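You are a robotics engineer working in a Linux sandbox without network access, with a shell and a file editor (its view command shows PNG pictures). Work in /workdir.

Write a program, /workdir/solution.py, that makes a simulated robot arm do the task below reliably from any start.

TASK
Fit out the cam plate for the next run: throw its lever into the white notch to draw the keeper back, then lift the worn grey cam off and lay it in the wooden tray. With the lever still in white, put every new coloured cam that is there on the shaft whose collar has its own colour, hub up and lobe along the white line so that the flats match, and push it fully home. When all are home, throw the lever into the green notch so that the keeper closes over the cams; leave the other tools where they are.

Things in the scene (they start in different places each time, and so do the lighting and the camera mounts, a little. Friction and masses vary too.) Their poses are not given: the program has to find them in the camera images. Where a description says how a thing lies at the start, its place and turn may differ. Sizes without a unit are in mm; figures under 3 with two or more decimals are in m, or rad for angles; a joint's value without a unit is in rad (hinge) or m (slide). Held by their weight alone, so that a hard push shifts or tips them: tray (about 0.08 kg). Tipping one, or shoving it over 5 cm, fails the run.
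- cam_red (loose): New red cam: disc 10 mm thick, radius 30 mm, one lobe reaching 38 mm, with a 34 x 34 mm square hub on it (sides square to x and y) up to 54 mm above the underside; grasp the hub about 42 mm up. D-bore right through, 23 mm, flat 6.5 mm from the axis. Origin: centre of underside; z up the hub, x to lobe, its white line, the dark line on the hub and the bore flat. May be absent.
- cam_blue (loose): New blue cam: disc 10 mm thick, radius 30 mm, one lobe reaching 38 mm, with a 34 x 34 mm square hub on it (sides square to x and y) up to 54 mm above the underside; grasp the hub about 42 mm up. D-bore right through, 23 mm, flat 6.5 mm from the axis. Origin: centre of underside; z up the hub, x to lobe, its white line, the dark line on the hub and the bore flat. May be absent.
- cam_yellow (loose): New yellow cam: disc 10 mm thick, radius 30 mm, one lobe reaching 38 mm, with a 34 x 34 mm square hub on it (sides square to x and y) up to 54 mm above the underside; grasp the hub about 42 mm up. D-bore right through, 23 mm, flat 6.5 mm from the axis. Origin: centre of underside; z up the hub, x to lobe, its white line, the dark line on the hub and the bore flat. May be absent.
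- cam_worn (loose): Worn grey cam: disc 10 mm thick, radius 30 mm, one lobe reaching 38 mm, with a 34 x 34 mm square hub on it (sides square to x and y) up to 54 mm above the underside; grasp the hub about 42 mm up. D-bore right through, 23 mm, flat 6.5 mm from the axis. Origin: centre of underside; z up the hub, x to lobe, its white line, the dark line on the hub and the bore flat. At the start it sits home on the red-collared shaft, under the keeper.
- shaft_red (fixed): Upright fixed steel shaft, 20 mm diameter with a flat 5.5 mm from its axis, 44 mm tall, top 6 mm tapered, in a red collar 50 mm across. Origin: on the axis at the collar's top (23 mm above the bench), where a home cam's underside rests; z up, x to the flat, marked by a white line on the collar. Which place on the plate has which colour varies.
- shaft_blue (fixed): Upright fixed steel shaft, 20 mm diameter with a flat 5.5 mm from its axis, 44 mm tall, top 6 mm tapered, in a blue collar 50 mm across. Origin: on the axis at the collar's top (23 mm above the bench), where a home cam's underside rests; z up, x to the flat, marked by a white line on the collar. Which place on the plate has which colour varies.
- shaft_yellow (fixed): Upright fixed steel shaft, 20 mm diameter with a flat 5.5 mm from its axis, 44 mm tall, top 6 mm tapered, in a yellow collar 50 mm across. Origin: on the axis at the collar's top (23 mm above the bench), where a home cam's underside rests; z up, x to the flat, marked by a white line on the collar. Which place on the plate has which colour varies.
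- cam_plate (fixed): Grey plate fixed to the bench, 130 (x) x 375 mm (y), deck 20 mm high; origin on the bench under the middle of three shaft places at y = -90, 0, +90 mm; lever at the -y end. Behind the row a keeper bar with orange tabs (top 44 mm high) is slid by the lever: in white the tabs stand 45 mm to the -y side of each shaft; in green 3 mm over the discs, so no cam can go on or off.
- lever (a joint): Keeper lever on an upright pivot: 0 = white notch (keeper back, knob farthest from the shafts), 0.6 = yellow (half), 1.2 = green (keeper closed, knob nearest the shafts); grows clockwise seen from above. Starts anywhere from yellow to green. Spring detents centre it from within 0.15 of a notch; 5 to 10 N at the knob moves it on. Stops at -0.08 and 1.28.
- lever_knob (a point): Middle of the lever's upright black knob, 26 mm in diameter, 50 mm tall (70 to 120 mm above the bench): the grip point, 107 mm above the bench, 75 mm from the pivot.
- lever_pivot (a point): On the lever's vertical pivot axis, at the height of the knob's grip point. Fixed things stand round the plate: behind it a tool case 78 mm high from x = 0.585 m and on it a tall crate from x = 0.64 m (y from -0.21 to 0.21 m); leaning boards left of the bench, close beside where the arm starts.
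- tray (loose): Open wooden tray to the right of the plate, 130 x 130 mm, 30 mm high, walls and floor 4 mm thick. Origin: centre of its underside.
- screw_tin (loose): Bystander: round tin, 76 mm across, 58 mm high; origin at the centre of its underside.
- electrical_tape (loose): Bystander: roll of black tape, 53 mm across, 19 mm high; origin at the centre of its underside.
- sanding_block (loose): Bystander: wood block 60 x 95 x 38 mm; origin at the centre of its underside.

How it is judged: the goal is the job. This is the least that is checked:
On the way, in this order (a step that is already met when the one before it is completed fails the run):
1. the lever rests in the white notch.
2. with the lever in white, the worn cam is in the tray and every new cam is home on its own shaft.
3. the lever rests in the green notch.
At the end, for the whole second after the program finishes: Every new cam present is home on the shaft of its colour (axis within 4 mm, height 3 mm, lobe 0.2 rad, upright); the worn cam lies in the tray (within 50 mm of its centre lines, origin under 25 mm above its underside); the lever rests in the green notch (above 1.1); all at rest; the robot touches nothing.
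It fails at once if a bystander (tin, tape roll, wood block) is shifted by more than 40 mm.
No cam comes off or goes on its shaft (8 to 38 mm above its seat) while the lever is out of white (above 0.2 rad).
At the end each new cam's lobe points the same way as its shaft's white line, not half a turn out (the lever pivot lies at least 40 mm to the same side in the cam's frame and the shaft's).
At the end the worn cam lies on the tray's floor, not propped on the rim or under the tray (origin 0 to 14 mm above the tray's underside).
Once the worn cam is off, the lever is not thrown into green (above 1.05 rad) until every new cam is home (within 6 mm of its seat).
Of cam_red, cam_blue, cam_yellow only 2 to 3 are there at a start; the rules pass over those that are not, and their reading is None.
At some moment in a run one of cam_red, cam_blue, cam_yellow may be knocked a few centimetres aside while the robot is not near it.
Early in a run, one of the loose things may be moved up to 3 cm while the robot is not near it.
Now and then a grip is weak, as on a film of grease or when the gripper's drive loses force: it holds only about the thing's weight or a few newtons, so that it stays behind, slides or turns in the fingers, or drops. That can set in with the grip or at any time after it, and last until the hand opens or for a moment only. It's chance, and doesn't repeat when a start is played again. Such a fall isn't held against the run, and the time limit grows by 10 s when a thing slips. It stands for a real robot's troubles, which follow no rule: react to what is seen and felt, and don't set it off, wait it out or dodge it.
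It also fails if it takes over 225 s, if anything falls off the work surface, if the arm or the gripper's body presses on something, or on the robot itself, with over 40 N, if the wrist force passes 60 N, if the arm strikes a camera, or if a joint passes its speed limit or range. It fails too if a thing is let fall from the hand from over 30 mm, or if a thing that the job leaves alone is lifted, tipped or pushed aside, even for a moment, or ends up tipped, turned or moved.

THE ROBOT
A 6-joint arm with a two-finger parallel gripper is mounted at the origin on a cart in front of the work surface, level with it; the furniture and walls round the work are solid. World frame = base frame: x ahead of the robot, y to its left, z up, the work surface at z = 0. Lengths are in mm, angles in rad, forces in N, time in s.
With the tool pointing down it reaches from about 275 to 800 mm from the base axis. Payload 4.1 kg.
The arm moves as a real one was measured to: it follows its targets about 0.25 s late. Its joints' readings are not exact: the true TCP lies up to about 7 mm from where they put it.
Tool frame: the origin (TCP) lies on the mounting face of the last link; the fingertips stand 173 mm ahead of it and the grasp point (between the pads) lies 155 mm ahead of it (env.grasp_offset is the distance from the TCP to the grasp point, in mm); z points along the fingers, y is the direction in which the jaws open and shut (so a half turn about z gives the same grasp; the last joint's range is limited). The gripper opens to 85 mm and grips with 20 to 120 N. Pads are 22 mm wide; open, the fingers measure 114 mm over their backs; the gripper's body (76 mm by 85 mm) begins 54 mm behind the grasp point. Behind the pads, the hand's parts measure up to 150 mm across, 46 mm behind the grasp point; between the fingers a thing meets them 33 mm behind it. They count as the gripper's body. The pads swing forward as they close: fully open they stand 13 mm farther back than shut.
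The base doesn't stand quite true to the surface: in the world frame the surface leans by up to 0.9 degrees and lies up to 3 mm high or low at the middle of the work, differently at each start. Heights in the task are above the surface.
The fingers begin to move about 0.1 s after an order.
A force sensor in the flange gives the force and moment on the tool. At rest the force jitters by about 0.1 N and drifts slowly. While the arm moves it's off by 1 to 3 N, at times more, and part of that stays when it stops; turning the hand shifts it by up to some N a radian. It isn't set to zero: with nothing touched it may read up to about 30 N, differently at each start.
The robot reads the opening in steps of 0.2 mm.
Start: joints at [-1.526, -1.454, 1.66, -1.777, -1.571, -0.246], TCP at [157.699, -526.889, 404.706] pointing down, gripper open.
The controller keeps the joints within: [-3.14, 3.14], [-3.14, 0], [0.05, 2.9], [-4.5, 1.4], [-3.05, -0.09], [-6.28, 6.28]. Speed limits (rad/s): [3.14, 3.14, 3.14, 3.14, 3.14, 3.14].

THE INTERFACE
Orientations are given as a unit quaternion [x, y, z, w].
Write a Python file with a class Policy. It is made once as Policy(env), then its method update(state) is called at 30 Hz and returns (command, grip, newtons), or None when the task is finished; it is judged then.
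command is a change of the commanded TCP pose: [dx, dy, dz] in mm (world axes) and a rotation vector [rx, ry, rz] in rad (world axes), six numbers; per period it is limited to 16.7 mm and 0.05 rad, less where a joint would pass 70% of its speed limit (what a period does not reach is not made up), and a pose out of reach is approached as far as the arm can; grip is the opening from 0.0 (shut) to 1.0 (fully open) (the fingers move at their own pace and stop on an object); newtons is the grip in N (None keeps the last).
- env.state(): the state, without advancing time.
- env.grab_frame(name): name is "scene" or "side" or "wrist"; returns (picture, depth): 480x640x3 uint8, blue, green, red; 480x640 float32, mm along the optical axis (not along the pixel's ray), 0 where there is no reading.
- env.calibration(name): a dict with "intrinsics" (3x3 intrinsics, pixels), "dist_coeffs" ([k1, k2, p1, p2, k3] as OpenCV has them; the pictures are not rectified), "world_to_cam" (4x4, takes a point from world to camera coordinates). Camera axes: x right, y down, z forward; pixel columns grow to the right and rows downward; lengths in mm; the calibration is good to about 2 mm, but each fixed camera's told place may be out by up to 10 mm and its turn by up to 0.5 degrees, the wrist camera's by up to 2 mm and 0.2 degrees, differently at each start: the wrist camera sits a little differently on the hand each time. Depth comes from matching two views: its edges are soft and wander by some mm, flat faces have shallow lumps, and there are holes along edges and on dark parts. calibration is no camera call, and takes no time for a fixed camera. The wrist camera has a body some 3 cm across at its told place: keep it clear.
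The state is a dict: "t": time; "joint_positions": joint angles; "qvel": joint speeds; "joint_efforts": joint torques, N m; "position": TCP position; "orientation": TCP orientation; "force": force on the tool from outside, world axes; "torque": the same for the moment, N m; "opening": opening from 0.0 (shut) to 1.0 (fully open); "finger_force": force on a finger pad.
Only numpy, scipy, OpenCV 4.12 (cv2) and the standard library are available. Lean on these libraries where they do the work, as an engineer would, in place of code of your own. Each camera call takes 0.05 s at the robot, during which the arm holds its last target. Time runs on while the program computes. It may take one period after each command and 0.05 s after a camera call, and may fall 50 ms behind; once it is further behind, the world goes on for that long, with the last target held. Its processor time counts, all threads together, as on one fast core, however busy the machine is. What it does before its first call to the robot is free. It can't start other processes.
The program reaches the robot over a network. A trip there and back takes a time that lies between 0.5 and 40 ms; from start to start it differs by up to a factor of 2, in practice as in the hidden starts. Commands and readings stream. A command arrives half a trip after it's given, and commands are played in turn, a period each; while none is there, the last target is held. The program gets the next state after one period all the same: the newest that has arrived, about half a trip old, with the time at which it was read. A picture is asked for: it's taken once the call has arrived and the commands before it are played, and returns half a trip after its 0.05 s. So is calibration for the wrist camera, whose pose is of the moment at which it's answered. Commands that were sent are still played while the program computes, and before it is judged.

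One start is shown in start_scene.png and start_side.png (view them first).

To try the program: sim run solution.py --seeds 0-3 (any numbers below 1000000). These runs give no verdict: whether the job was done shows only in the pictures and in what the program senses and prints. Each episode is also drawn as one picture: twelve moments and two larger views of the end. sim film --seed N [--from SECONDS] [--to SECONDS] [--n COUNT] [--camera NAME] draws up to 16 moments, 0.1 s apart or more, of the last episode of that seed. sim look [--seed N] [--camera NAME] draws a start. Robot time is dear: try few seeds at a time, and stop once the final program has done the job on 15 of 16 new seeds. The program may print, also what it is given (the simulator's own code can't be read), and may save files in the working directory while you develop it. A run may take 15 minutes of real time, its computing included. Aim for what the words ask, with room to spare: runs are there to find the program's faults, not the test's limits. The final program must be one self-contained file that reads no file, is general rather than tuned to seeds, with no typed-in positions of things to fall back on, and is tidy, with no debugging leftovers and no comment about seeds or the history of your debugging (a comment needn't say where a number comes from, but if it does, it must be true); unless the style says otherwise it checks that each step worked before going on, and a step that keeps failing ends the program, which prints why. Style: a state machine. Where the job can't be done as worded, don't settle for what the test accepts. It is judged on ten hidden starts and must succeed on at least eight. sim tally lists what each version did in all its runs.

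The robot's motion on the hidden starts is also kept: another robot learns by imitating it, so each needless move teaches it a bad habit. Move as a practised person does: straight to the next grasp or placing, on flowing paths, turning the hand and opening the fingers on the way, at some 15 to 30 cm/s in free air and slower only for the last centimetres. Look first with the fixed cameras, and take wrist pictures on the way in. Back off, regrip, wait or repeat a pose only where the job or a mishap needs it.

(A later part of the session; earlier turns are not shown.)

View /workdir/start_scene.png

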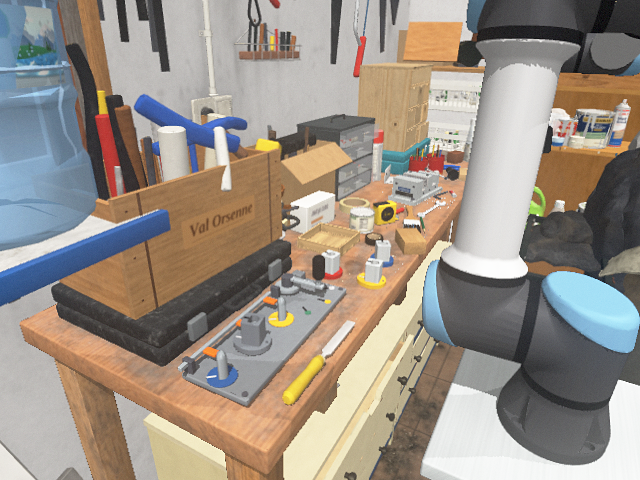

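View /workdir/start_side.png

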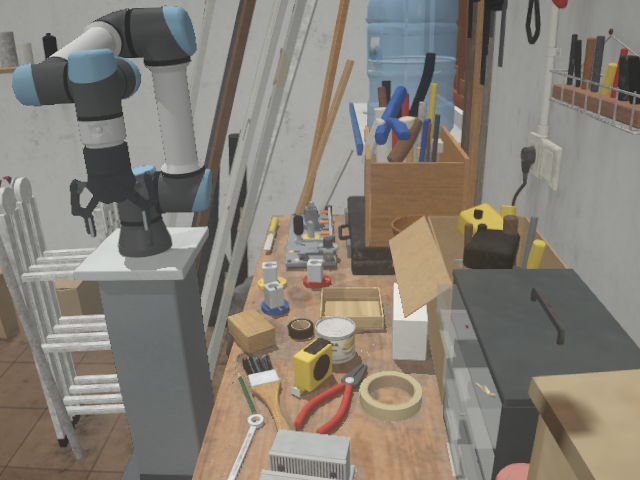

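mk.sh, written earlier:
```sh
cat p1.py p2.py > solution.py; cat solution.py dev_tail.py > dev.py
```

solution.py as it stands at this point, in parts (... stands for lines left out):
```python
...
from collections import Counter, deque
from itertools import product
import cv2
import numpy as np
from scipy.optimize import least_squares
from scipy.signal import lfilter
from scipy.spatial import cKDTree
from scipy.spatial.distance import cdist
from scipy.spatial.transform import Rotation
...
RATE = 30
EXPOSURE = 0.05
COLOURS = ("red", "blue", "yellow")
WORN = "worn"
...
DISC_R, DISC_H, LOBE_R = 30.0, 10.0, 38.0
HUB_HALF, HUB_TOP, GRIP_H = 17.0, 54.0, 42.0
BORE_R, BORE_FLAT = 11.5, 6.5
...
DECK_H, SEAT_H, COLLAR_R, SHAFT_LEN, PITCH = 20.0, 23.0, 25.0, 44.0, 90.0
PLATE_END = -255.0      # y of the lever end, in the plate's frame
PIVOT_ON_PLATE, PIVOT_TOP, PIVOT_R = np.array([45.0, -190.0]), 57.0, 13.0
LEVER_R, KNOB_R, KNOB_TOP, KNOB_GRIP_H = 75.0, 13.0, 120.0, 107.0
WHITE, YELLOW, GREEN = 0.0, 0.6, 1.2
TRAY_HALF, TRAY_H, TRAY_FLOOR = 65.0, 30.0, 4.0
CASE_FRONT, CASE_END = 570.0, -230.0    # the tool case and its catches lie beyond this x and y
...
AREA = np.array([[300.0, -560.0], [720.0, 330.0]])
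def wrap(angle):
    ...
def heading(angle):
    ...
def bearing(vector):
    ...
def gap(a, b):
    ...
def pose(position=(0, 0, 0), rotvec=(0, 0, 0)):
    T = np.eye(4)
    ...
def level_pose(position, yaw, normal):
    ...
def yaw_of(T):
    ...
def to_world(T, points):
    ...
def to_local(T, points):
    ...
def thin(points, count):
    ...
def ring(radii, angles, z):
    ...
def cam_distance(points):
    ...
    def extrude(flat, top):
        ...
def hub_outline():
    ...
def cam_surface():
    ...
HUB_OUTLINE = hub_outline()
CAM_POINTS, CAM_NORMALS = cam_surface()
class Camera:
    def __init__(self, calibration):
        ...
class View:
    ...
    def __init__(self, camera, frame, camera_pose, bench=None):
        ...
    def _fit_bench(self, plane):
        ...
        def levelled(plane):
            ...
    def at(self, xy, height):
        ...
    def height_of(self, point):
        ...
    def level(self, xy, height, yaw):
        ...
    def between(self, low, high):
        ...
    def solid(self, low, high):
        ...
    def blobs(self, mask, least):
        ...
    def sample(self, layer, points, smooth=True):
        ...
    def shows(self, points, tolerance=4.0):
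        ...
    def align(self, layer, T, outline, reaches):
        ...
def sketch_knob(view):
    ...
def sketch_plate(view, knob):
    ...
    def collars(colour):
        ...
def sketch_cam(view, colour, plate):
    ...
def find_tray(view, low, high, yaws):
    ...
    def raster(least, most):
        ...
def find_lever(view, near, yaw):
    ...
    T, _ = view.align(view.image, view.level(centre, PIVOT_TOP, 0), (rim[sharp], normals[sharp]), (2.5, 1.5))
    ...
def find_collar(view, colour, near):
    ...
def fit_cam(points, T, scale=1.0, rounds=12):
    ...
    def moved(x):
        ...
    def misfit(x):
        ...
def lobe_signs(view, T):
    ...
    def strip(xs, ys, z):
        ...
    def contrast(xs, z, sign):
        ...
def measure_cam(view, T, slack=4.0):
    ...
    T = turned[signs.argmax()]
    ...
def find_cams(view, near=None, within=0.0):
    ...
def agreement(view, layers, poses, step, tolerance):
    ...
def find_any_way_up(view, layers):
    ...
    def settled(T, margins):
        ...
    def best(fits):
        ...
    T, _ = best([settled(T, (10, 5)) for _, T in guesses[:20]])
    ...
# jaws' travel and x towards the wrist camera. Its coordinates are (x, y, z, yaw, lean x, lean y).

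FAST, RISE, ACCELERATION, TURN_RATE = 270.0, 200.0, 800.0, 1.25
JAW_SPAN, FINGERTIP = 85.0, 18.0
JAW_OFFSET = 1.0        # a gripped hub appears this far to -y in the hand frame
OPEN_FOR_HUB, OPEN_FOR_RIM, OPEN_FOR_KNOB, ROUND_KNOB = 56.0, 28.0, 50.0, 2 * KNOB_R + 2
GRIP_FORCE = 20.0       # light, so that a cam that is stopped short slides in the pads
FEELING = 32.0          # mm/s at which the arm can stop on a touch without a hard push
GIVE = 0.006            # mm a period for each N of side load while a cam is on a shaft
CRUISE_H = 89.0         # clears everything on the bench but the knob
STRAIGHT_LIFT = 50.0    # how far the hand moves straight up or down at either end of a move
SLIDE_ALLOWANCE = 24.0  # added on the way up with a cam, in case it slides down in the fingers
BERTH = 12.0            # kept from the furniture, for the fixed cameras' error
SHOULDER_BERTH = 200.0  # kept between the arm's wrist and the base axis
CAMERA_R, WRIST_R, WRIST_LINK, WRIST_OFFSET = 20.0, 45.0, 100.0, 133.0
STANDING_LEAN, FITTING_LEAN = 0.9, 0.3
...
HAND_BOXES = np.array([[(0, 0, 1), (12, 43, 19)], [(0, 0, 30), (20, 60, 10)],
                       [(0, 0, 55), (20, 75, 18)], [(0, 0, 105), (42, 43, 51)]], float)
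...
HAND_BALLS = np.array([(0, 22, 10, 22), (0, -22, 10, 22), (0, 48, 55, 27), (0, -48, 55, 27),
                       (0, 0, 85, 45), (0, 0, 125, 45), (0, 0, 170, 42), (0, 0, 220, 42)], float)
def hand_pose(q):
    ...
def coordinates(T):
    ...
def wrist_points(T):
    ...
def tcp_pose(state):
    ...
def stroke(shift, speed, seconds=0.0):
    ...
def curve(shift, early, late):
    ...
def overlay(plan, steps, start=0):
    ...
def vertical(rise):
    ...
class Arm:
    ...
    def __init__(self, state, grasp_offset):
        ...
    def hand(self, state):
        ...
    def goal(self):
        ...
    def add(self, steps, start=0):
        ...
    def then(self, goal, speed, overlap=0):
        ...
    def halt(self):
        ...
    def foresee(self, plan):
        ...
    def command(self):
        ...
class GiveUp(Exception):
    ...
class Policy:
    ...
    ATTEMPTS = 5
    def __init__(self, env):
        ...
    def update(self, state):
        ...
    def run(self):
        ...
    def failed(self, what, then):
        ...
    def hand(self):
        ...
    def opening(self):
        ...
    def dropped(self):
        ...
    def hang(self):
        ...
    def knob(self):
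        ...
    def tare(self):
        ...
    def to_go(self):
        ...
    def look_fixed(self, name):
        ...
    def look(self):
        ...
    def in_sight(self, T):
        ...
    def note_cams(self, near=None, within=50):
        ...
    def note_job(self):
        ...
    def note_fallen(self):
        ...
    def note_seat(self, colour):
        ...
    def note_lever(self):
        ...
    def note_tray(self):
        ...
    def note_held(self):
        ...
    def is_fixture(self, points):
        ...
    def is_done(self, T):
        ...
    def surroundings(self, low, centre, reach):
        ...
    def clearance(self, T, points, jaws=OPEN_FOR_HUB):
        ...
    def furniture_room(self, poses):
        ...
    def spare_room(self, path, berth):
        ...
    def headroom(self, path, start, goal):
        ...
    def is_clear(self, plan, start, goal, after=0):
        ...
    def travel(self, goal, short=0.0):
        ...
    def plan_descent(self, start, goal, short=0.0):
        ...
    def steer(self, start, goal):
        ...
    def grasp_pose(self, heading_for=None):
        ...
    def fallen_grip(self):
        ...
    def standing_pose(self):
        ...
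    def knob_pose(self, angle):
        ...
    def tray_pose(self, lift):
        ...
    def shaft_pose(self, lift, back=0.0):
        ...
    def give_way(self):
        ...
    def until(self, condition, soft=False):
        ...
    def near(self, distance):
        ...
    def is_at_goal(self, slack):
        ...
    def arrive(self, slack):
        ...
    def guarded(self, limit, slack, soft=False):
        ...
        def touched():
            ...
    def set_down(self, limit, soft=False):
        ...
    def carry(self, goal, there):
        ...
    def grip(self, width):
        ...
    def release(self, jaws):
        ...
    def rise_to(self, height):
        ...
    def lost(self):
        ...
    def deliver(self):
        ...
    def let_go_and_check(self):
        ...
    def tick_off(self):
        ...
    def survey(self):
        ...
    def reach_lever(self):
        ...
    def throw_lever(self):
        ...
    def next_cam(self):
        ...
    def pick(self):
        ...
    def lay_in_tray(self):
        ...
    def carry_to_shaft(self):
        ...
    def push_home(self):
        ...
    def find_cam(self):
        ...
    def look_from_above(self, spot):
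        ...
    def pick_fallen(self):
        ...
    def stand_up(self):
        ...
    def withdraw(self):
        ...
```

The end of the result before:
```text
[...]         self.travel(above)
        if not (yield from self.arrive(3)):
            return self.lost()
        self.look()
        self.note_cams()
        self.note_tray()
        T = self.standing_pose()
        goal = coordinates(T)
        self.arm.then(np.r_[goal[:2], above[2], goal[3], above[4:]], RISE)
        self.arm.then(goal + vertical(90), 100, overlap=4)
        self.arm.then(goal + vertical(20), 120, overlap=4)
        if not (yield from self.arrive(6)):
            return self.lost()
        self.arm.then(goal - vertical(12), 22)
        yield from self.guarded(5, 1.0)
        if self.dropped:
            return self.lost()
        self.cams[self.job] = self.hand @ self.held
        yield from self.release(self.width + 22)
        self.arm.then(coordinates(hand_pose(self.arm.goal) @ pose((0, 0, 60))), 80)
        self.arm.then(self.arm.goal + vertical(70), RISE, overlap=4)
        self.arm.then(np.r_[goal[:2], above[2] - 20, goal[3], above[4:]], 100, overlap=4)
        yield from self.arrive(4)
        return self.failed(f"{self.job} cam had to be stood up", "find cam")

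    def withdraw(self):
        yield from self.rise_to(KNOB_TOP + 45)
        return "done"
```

```bash
cd /workdir && sed -i 's/^FEELING = 32.0 /FEELING = 26.0 /' p2.py && sh mk.sh && grep -n "^FEELING" solution.py
python3 - <<'E'
import ast,re
s=open('solution.py').read();t=ast.parse(s)
names=set()
for n in ast.walk(t):
    if isinstance(n,(ast.FunctionDef,ast.ClassDef)):names.add(n.name)
    if isinstance(n,ast.Name) and isinstance(n.ctx,ast.Store):names.add(n.id)
    if isinstance(n,ast.Attribute) and isinstance(n.ctx,ast.Store):names.add(n.attr)
    if isinstance(n,ast.alias):names.add(n.asname or n.name)
print([n for n in names if len(re.findall(r'\b'+re.escape(n)+r'\b',s))<2])
print(max(map(len,s.splitlines())), re.findall(r'(?i)seed|debug|open\(|pickle',s))
E
sim run solution.py --seeds 400-407 2>&1 | tail -60
```

```text
520:FEELING = 26.0          # mm/s at which the arm can stop on a touch without a hard push
['update', 'Policy']
119 []
seed 400: ran (44.87 s, 0.36 s of it while the program computed)
  peaks (forces smoothed over 0.04 s; joint_speed as a share of its limit): {'wrist_N': 11.23, 'joint_speed': 0.51}
  printed:
    Done: the cams are home and the keeper is closed.
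seed 401: ran (37.27 s, 0.26 s of it while the program computed)
  peaks (forces smoothed over 0.04 s; joint_speed as a share of its limit): {'wrist_N': 12.96, 'joint_speed': 0.45}
  printed:
    Done: the cams are home and the keeper is closed.
seed 402: ran (46.86 s, 0.57 s of it while the program computed)
  peaks (forces smoothed over 0.04 s; joint_speed as a share of its limit): {'wrist_N': 16.37, 'joint_speed': 0.45}
  printed:
    Done: the cams are home and the keeper is closed.
seed 403: ran (35.72 s, 0.56 s of it while the program computed)
  peaks (forces smoothed over 0.04 s; joint_speed as a share of its limit): {'wrist_N': 18.46, 'joint_speed': 0.46}
  printed:
    Done: the cams are home and the keeper is closed.
seed 404: ran (34.97 s, 0.38 s of it while the program computed)
  peaks (forces smoothed over 0.04 s; joint_speed as a share of its limit): {'wrist_N': 18.98, 'joint_speed': 0.46}
  printed:
    Done: the cams are home and the keeper is closed.
seed 405: ran (46.76 s, 0.72 s of it while the program computed)
  peaks (forces smoothed over 0.04 s; joint_speed as a share of its limit): {'wrist_N': 17.1, 'joint_speed': 0.45}
  printed:
    Done: the cams are home and the keeper is closed.
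seed 406: ran (51.22 s, 0.62 s of it while the program computed)
  peaks (forces smoothed over 0.04 s; joint_speed as a share of its limit): {'wrist_N': 20.57, 'joint_speed': 0.54}
  printed:
    23.4 s: blue cam slipped out of the fingers
    37.2 s: yellow cam slipped out of the fingers
    Done: the cams are home and the keeper is closed.
seed 407: ran (45.4 s, 0.18 s of it while the program computed)
  peaks (forces smoothed over 0.04 s; joint_speed as a share of its limit): {'wrist_N': 14.6, 'joint_speed': 0.45}
  printed:
    Done: the cams are home and the keeper is closed.
seed 400 drawn, picture: /workdir/pics/film_97_400.png
seed 401 drawn, picture: /workdir/pics/film_97_401.png
seed 402 drawn, picture: /workdir/pics/film_97_402.png
seed 403 drawn, picture: /workdir/pics/film_97_403.png
seed 404 drawn, picture: /workdir/pics/film_97_404.png
seed 405 drawn, picture: /workdir/pics/film_97_405.png
seed 406 drawn, picture: /workdir/pics/film_97_406.png
seed 407 drawn, picture: /workdir/pics/film_97_407.png
8 run
```

```bash
cd /workdir && python3 -c "
import cv2;print(cv2.imread('pics/film_97_400.png').shape)"; sim run solution.py --seeds 408-415 2>&1 | tail -60
```

View /workdir/pics/film_97_406.png

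```text
(1125, 1200, 3)
seed 408: ran (38.7 s, 0.4 s of it while the program computed)
  peaks (forces smoothed over 0.04 s; joint_speed as a share of its limit): {'wrist_N': 11.18, 'joint_speed': 0.47}
  printed:
    Done: the cams are home and the keeper is closed.
seed 409: ran (45.75 s, 0.29 s of it while the program computed)
  peaks (forces smoothed over 0.04 s; joint_speed as a share of its limit): {'wrist_N': 20.65, 'joint_speed': 0.49}
  printed:
    Done: the cams are home and the keeper is closed.
seed 410: ran (48.56 s, 0.5 s of it while the program computed)
  peaks (forces smoothed over 0.04 s; joint_speed as a share of its limit): {'wrist_N': 21.3, 'joint_speed': 0.45}
  printed:
    25.2 s: red cam slipped out of the fingers
    Done: the cams are home and the keeper is closed.
seed 411: ran (43.18 s, 0.75 s of it while the program computed)
  peaks (forces smoothed over 0.04 s; joint_speed as a share of its limit): {'wrist_N': 19.27, 'joint_speed': 0.46}
  printed:
    14.9 s: blue cam slipped out of the fingers
    35.2 s: yellow cam not where it was
    There is no yellow cam after all.
    Done: the cams are home and the keeper is closed.
seed 412: ran (46.93 s, 0.23 s of it while the program computed)
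  peaks (forces smoothed over 0.04 s; joint_speed as a share of its limit): {'wrist_N': 19.2, 'joint_speed': 0.53}
  printed:
    Done: the cams are home and the keeper is closed.
seed 413: ran (45.97 s, 0.42 s of it while the program computed)
  peaks (forces smoothed over 0.04 s; joint_speed as a share of its limit): {'wrist_N': 15.31, 'joint_speed': 0.55}
  printed:
    Done: the cams are home and the keeper is closed.
seed 414: ran (37.0 s, 0.16 s of it while the program computed)
  peaks (forces smoothed over 0.04 s; joint_speed as a share of its limit): {'wrist_N': 15.59, 'joint_speed': 0.45}
  printed:
    Done: the cams are home and the keeper is closed.
seed 415: ran (35.43 s, 0.38 s of it while the program computed)
  peaks (forces smoothed over 0.04 s; joint_speed as a share of its limit): {'wrist_N': 18.62, 'joint_speed': 0.45}
  printed:
    Done: the cams are home and the keeper is closed.
seed 408 drawn, picture: /workdir/pics/film_105_408.png
seed 409 drawn, picture: /workdir/pics/film_105_409.png
seed 410 drawn, picture: /workdir/pics/film_105_410.png
seed 411 drawn, picture: /workdir/pics/film_105_411.png
seed 412 drawn, picture: /workdir/pics/film_105_412.png
seed 413 drawn, picture: /workdir/pics/film_105_413.png
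seed 414 drawn, picture: /workdir/pics/film_105_414.png
seed 415 drawn, picture: /workdir/pics/film_105_415.png
8 run
```

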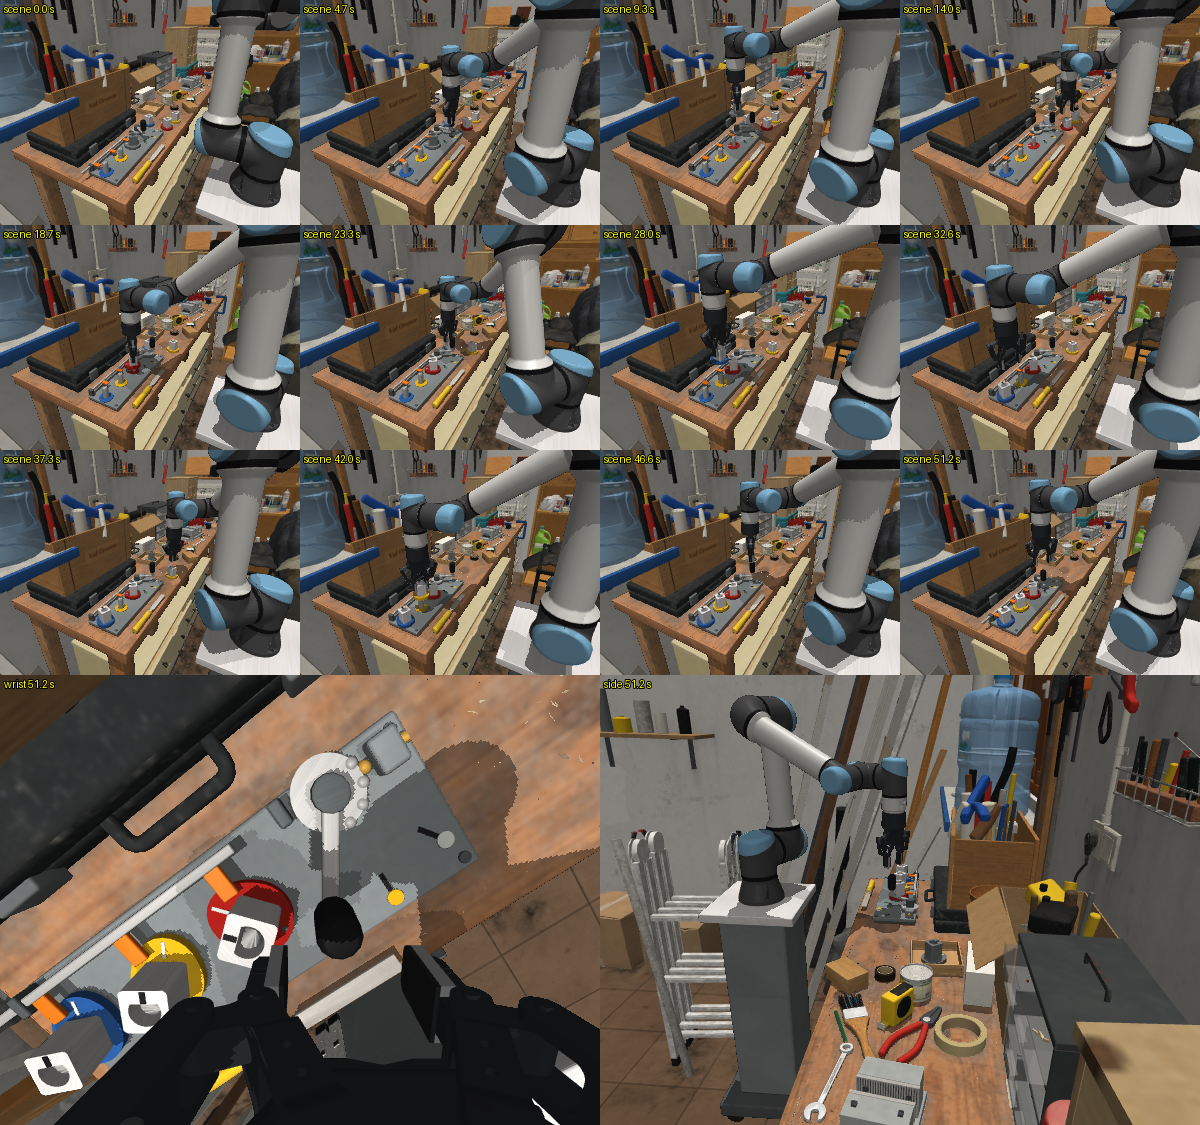

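View /workdir/pics/film_105_411.png

```bash
cd /workdir && sim look --seed 411 --camera scene; sim look --seed 411 --camera side; cat t11.py; cat dev_tail.py; ls d | head -80; ls *.py
```

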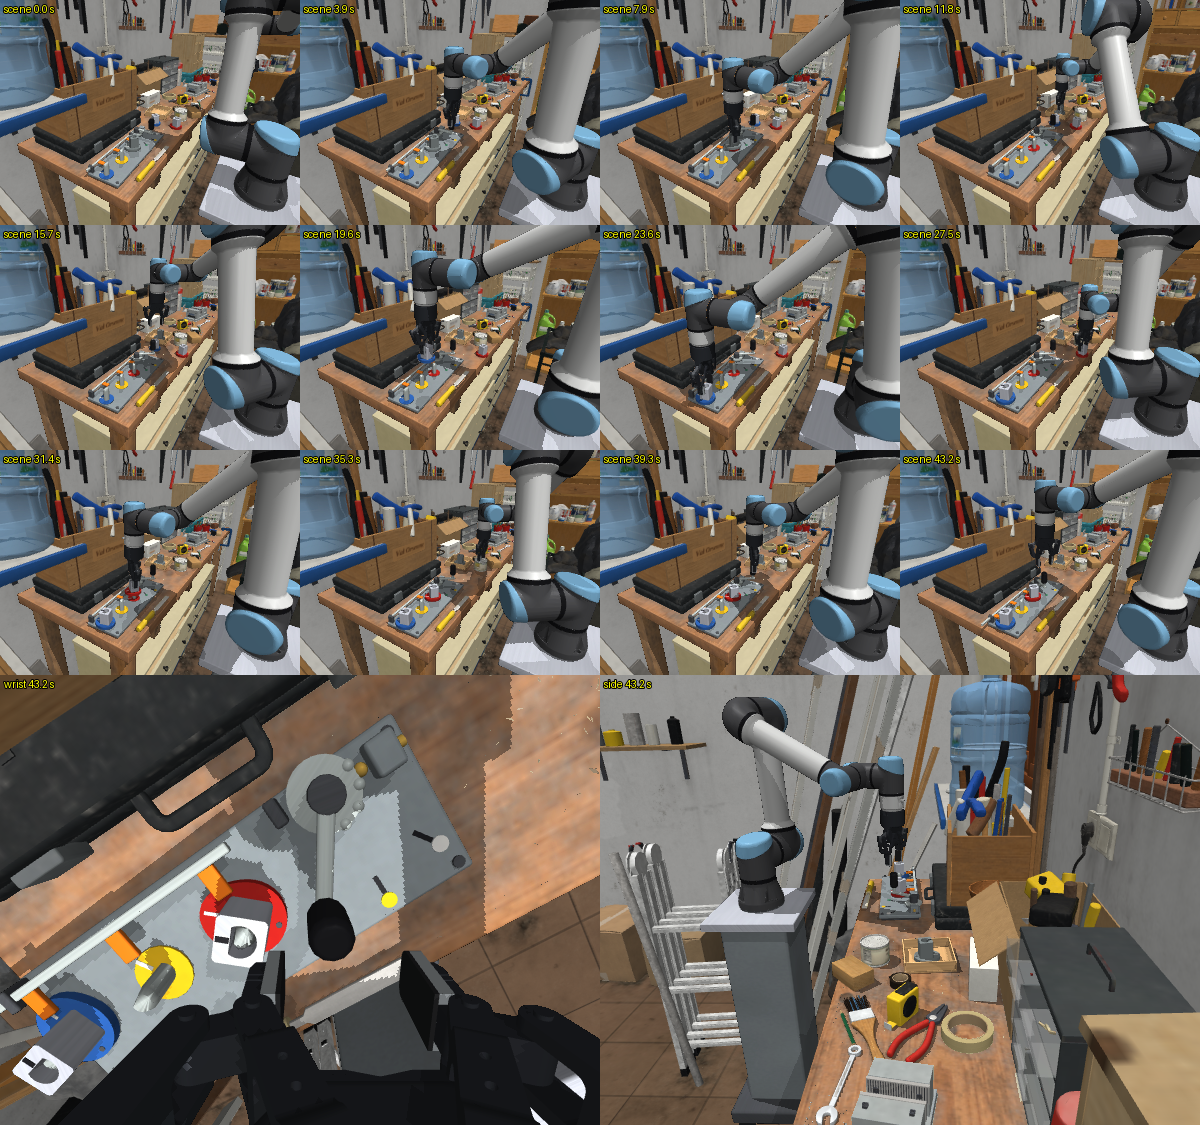

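```text
picture: /workdir/pics/look_2.png
picture: /workdir/pics/look_3.png
from ld import *
import glob
class Env:
    grasp_offset=154.7
    def __init__(s,d): s.d=d
    def state(s): return s.d['state']
    def calibration(s,n): return s.d[n][1]
    def grab_frame(s,n): return s.d[n][0]
def chk(P,goal,tag):
    t=time.time();P.travel(goal);t=time.time()-t;p=P.arm.foresee(P.arm.plan);r=P.furniture_room([hand_pose(q) for q in p]);s=np.linalg.norm(P.arm.plan[:,:3],axis=1).max()*30
    a,b=P.arm.q,goal;u=(b-a)[:2]/gap(a,b);dev=np.abs((p[:,:2]-a[:2])@[u[1],-u[0]]).max()
    P.arm.q=P.arm.goal;P.arm.halt();return '%s r%.0f d%.0f y%.1f v%.0f %dms|'%(tag,r.min(),dev,goal[3],s,t*1000)
for i,fn in enumerate(sorted(glob.glob('d/s*.pkl'))):
    P=Policy(Env(pickle.load(open(fn,'rb'))));g=P.survey();next(g)
    try: next(g)
    except StopIteration as e: r=e.value
    print(i,r,'%.2f'%P.lever,P.tray[:2,3].round(),{k[0]:v[:2,3].round().astype(int).tolist() for k,v in P.cams.items() if k!=WORN})
    o=[]
    P.lever=0
    for c in list(P.cams):
        P.job=c;P.held=None;q=P.grasp_pose()
        if c==WORN: P.arm.q=q
        else: o.append(chk(P,q,'p'+c[0]))
        P.held=np.linalg.inv(hand_pose(q))@P.cams[c]
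        o.append(chk(P,P.tray_pose(10) if c==WORN else P.shaft_pose(74,28),'c'+c[0]));del P.cams[c]
    print('    ',*o)


import pickle as _pk, time as _tm
_Base=Policy
DROPS=0;SKIP=();WHEN=(.7,2.3)
def _sh(T): return None if T is None else '(%.1f %.1f %.1f y%.3f t%.3f)'%(*T[:3,3],yaw_of(T),np.hypot(T[0,2],T[1,2]))
class Policy(_Base):
    def __init__(s,env):
        s._hot=False;s._drop=None;s._dropped=set(SKIP);s._log=[];s._fr=[];s._name='';s._ev=[]
        super().__init__(env);s._cal={k:env.calibration(k) for k in ('wrist','scene','side')}
        for k,f in list(s.states.items()):
            def w(k=k,f=f):
                s._name=k;s._p('>>',k,s.job)
                return (yield from f())
            s.states[k]=w
    def _p(s,*a):
        s._ev.append('%.2f '%s.state['t']+' '.join(map(str,a)))
        if DROPS and a[0] in('  fallen','  fgrasp','  stand'): print(s._ev[-1])
    def look(s):
        super().look();v=s.view;s._fr.append(dict(t=s.state['t'],name=s._name,job=s.job,img=v.image,depth=v.depth,pose=v.pose,bench=v.bench,held=s.held,cam='wrist'));s._p(' look',len(s._fr)-1,np.round(s.hand[:3,3]));return v
    def look_fixed(s,n):
        v=super().look_fixed(n);s._fr.append(dict(t=s.state['t'],name=s._name,job=s.job,img=v.image,depth=v.depth,pose=v.pose,bench=v.bench,held=None,cam=n));return v
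    def note_cams(s,*a):
        r=super().note_cams(*a);s._p('  cams',list(r),{k:_sh(v) for k,v in s.cams.items() if k in r});return r
    def note_job(s):
        r=super().note_job();s._p('  job',r,_sh(s.cams[s.job]));return r
    def note_seat(s,c):
        r=super().note_seat(c);s._p('  seat',c,r,_sh(s.seats[c]));return r
    def note_held(s):
        r=super().note_held();s._p('  held',r,_sh(s.held));return r
    def note_tray(s):
        o=_sh(s.tray);r=super().note_tray();s._p('  tray',r,o,_sh(s.tray));return r
    def note_lever(s):
        r=super().note_lever();s._p('  lever',r,s.knob.round(1),s.pivot.round(1),'%.3f'%s.lever);return r
    def is_done(s,T):
        r=super().is_done(T);s._p('  home',r,_sh(np.linalg.inv(s.seats.get(s.job,s.tray))@T),'h%.1f'%s.view.height_of(T[:3,3]));return r
    def note_fallen(s):
        s._fr[-1]['ctx']={k:__import__('copy').deepcopy(getattr(s,k)) for k in 'plate tray pivot lever seats cams fitted job'.split()}
        r=super().note_fallen();s._p('  fallen',r,s.cams[s.job][:3,3].round(),s.cams[s.job][:3,2].round(2));return r
    def fallen_grip(s):
        r=super().fallen_grip();T=r[0];s._p('  fgrasp',coordinates(T).round(2),r[1:],(np.linalg.inv(T)@s.cams[s.job])[:3,2:].T.round(2).tolist());return r
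    def standing_pose(s):
        T=super().standing_pose();s._p('  stand',coordinates(T).round(2));return T
    def update(s,st):
        try: r=super().update(st)
        except Exception:
            import traceback;print(traceback.format_exc());r=None
        if r is not None and DROPS:
            if s.held is not None and s._name in('lay in tray','carry to shaft') and s._drop is None and s.job not in s._dropped and len(s._dropped)<DROPS:
                s._dropped.add(s.job);rng=np.random.default_rng(int(abs(s.plate[0,3])*1000)+len(s._dropped));s._drop=st['t']+rng.uniform(*WHEN)
            if s._drop is not None:
                if s.held is None or st['t']>s._drop+.25: s._drop=None
                elif st['t']>s._drop: r=(r[0],.5,r[2])
        s._log.append(np.r_[st['t'],coordinates(s.arm.hand(st)),s.arm.q,st['force'],st['torque'],st['opening']*85,st['finger_force'],list(s.states).index(s._name) if s._name else 0])
        hot=len(s._log)>9 and np.linalg.norm(s._log[-1][13:16]-s._log[-9][13:16])>24
        if hot: print('hot',st['t'],s._name)
        if r is None or hot and not s._hot:
            s._hot=True
            n='d/r%d.pkl'%(_tm.time_ns()//1000000%10**9);print(n)
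            for f in [f for f in s._fr if f['img'].ndim==3]: f['img']=cv2.imencode('.jpg',f['img'],[1,97,cv2.IMWRITE_JPEG_SAMPLING_FACTOR,cv2.IMWRITE_JPEG_SAMPLING_FACTOR_444])[1];f['depth']=cv2.imencode('.png',np.clip(f['depth']*10+.5,0,65000).astype('u2'))[1]
            _pk.dump(dict(log=np.array(s._log),fr=s._fr,ev=s._ev,mount=s.mount,cal=s._cal),open(n,'wb'))
        return r
r218876184.pkl
r219178913.pkl
r219183194.pkl
r219187908.pkl
r219201362.pkl
r219468713.pkl
r219483581.pkl
r219493471.pkl
r219525082.pkl
r219603262.pkl
r219614369.pkl
r219654395.pkl
r219662276.pkl
r220019039.pkl
r220039914.pkl
r220132151.pkl
r220134361.pkl
r220424594.pkl
r220803048.pkl
r220840131.pkl
r220894019.pkl
r221132663.pkl
r221258089.pkl
r221269093.pkl
r221416924.pkl
r221433824.pkl
r221437597.pkl
r221478653.pkl
r221533392.pkl
r221553514.pkl
r221570105.pkl
r221932573.pkl
r221947884.pkl
r221977031.pkl
r221985432.pkl
r222034999.pkl
r222088058.pkl
r222128385.pkl
r222231633.pkl
r222345252.pkl
r222428995.pkl
r222527931.pkl
s1799221678034506126.pkl
s1799221680404917775.pkl
s1799221682276656209.pkl
s1799221682408014652.pkl
s1799221691265900041.pkl
s1799221693150442574.pkl
s1799221696219277921.pkl
s1799221698154676217.pkl
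s1799221705674843575.pkl
s1799221707356831416.pkl
s1799221707615292391.pkl
s1799221713432804644.pkl
s1799221720164563827.pkl
s1799221720189520930.pkl
s1799221720995198802.pkl
s1799221728271817102.pkl
s1799221732763008964.pkl
s1799221733603309205.pkl
s1799221734125397479.pkl
s1799221741746980531.pkl
s1799221745871005275.pkl
s1799221746646097044.pkl
s1799221747935836303.pkl
s1799221753859434786.pkl
s1799221757000207862.pkl
s1799221758222616720.pkl
s1799221760639442503.pkl
s1799221765977248875.pkl
s1799221769061032350.pkl
s1799221771490569808.pkl
s1799221772995083351.pkl
s1799221776074231821.pkl
w1799217992816076853.pkl
w1799217992871658193.pkl
w1799217997589941842.pkl
dev.py
dev_tail.py
drop.py
ed.py
ev.py
fr.py
grab.py
hard.py
ld.py
p1.py
p2.py
pk.py
pl.py
solution.py
survey.py
t1.py
t10.py
t11.py
t2.py
t3.py
t5.py
t6.py
t7.py
t8.py
t9.py
uz.py
v.py
v2.py
v3.py
v4.py
```

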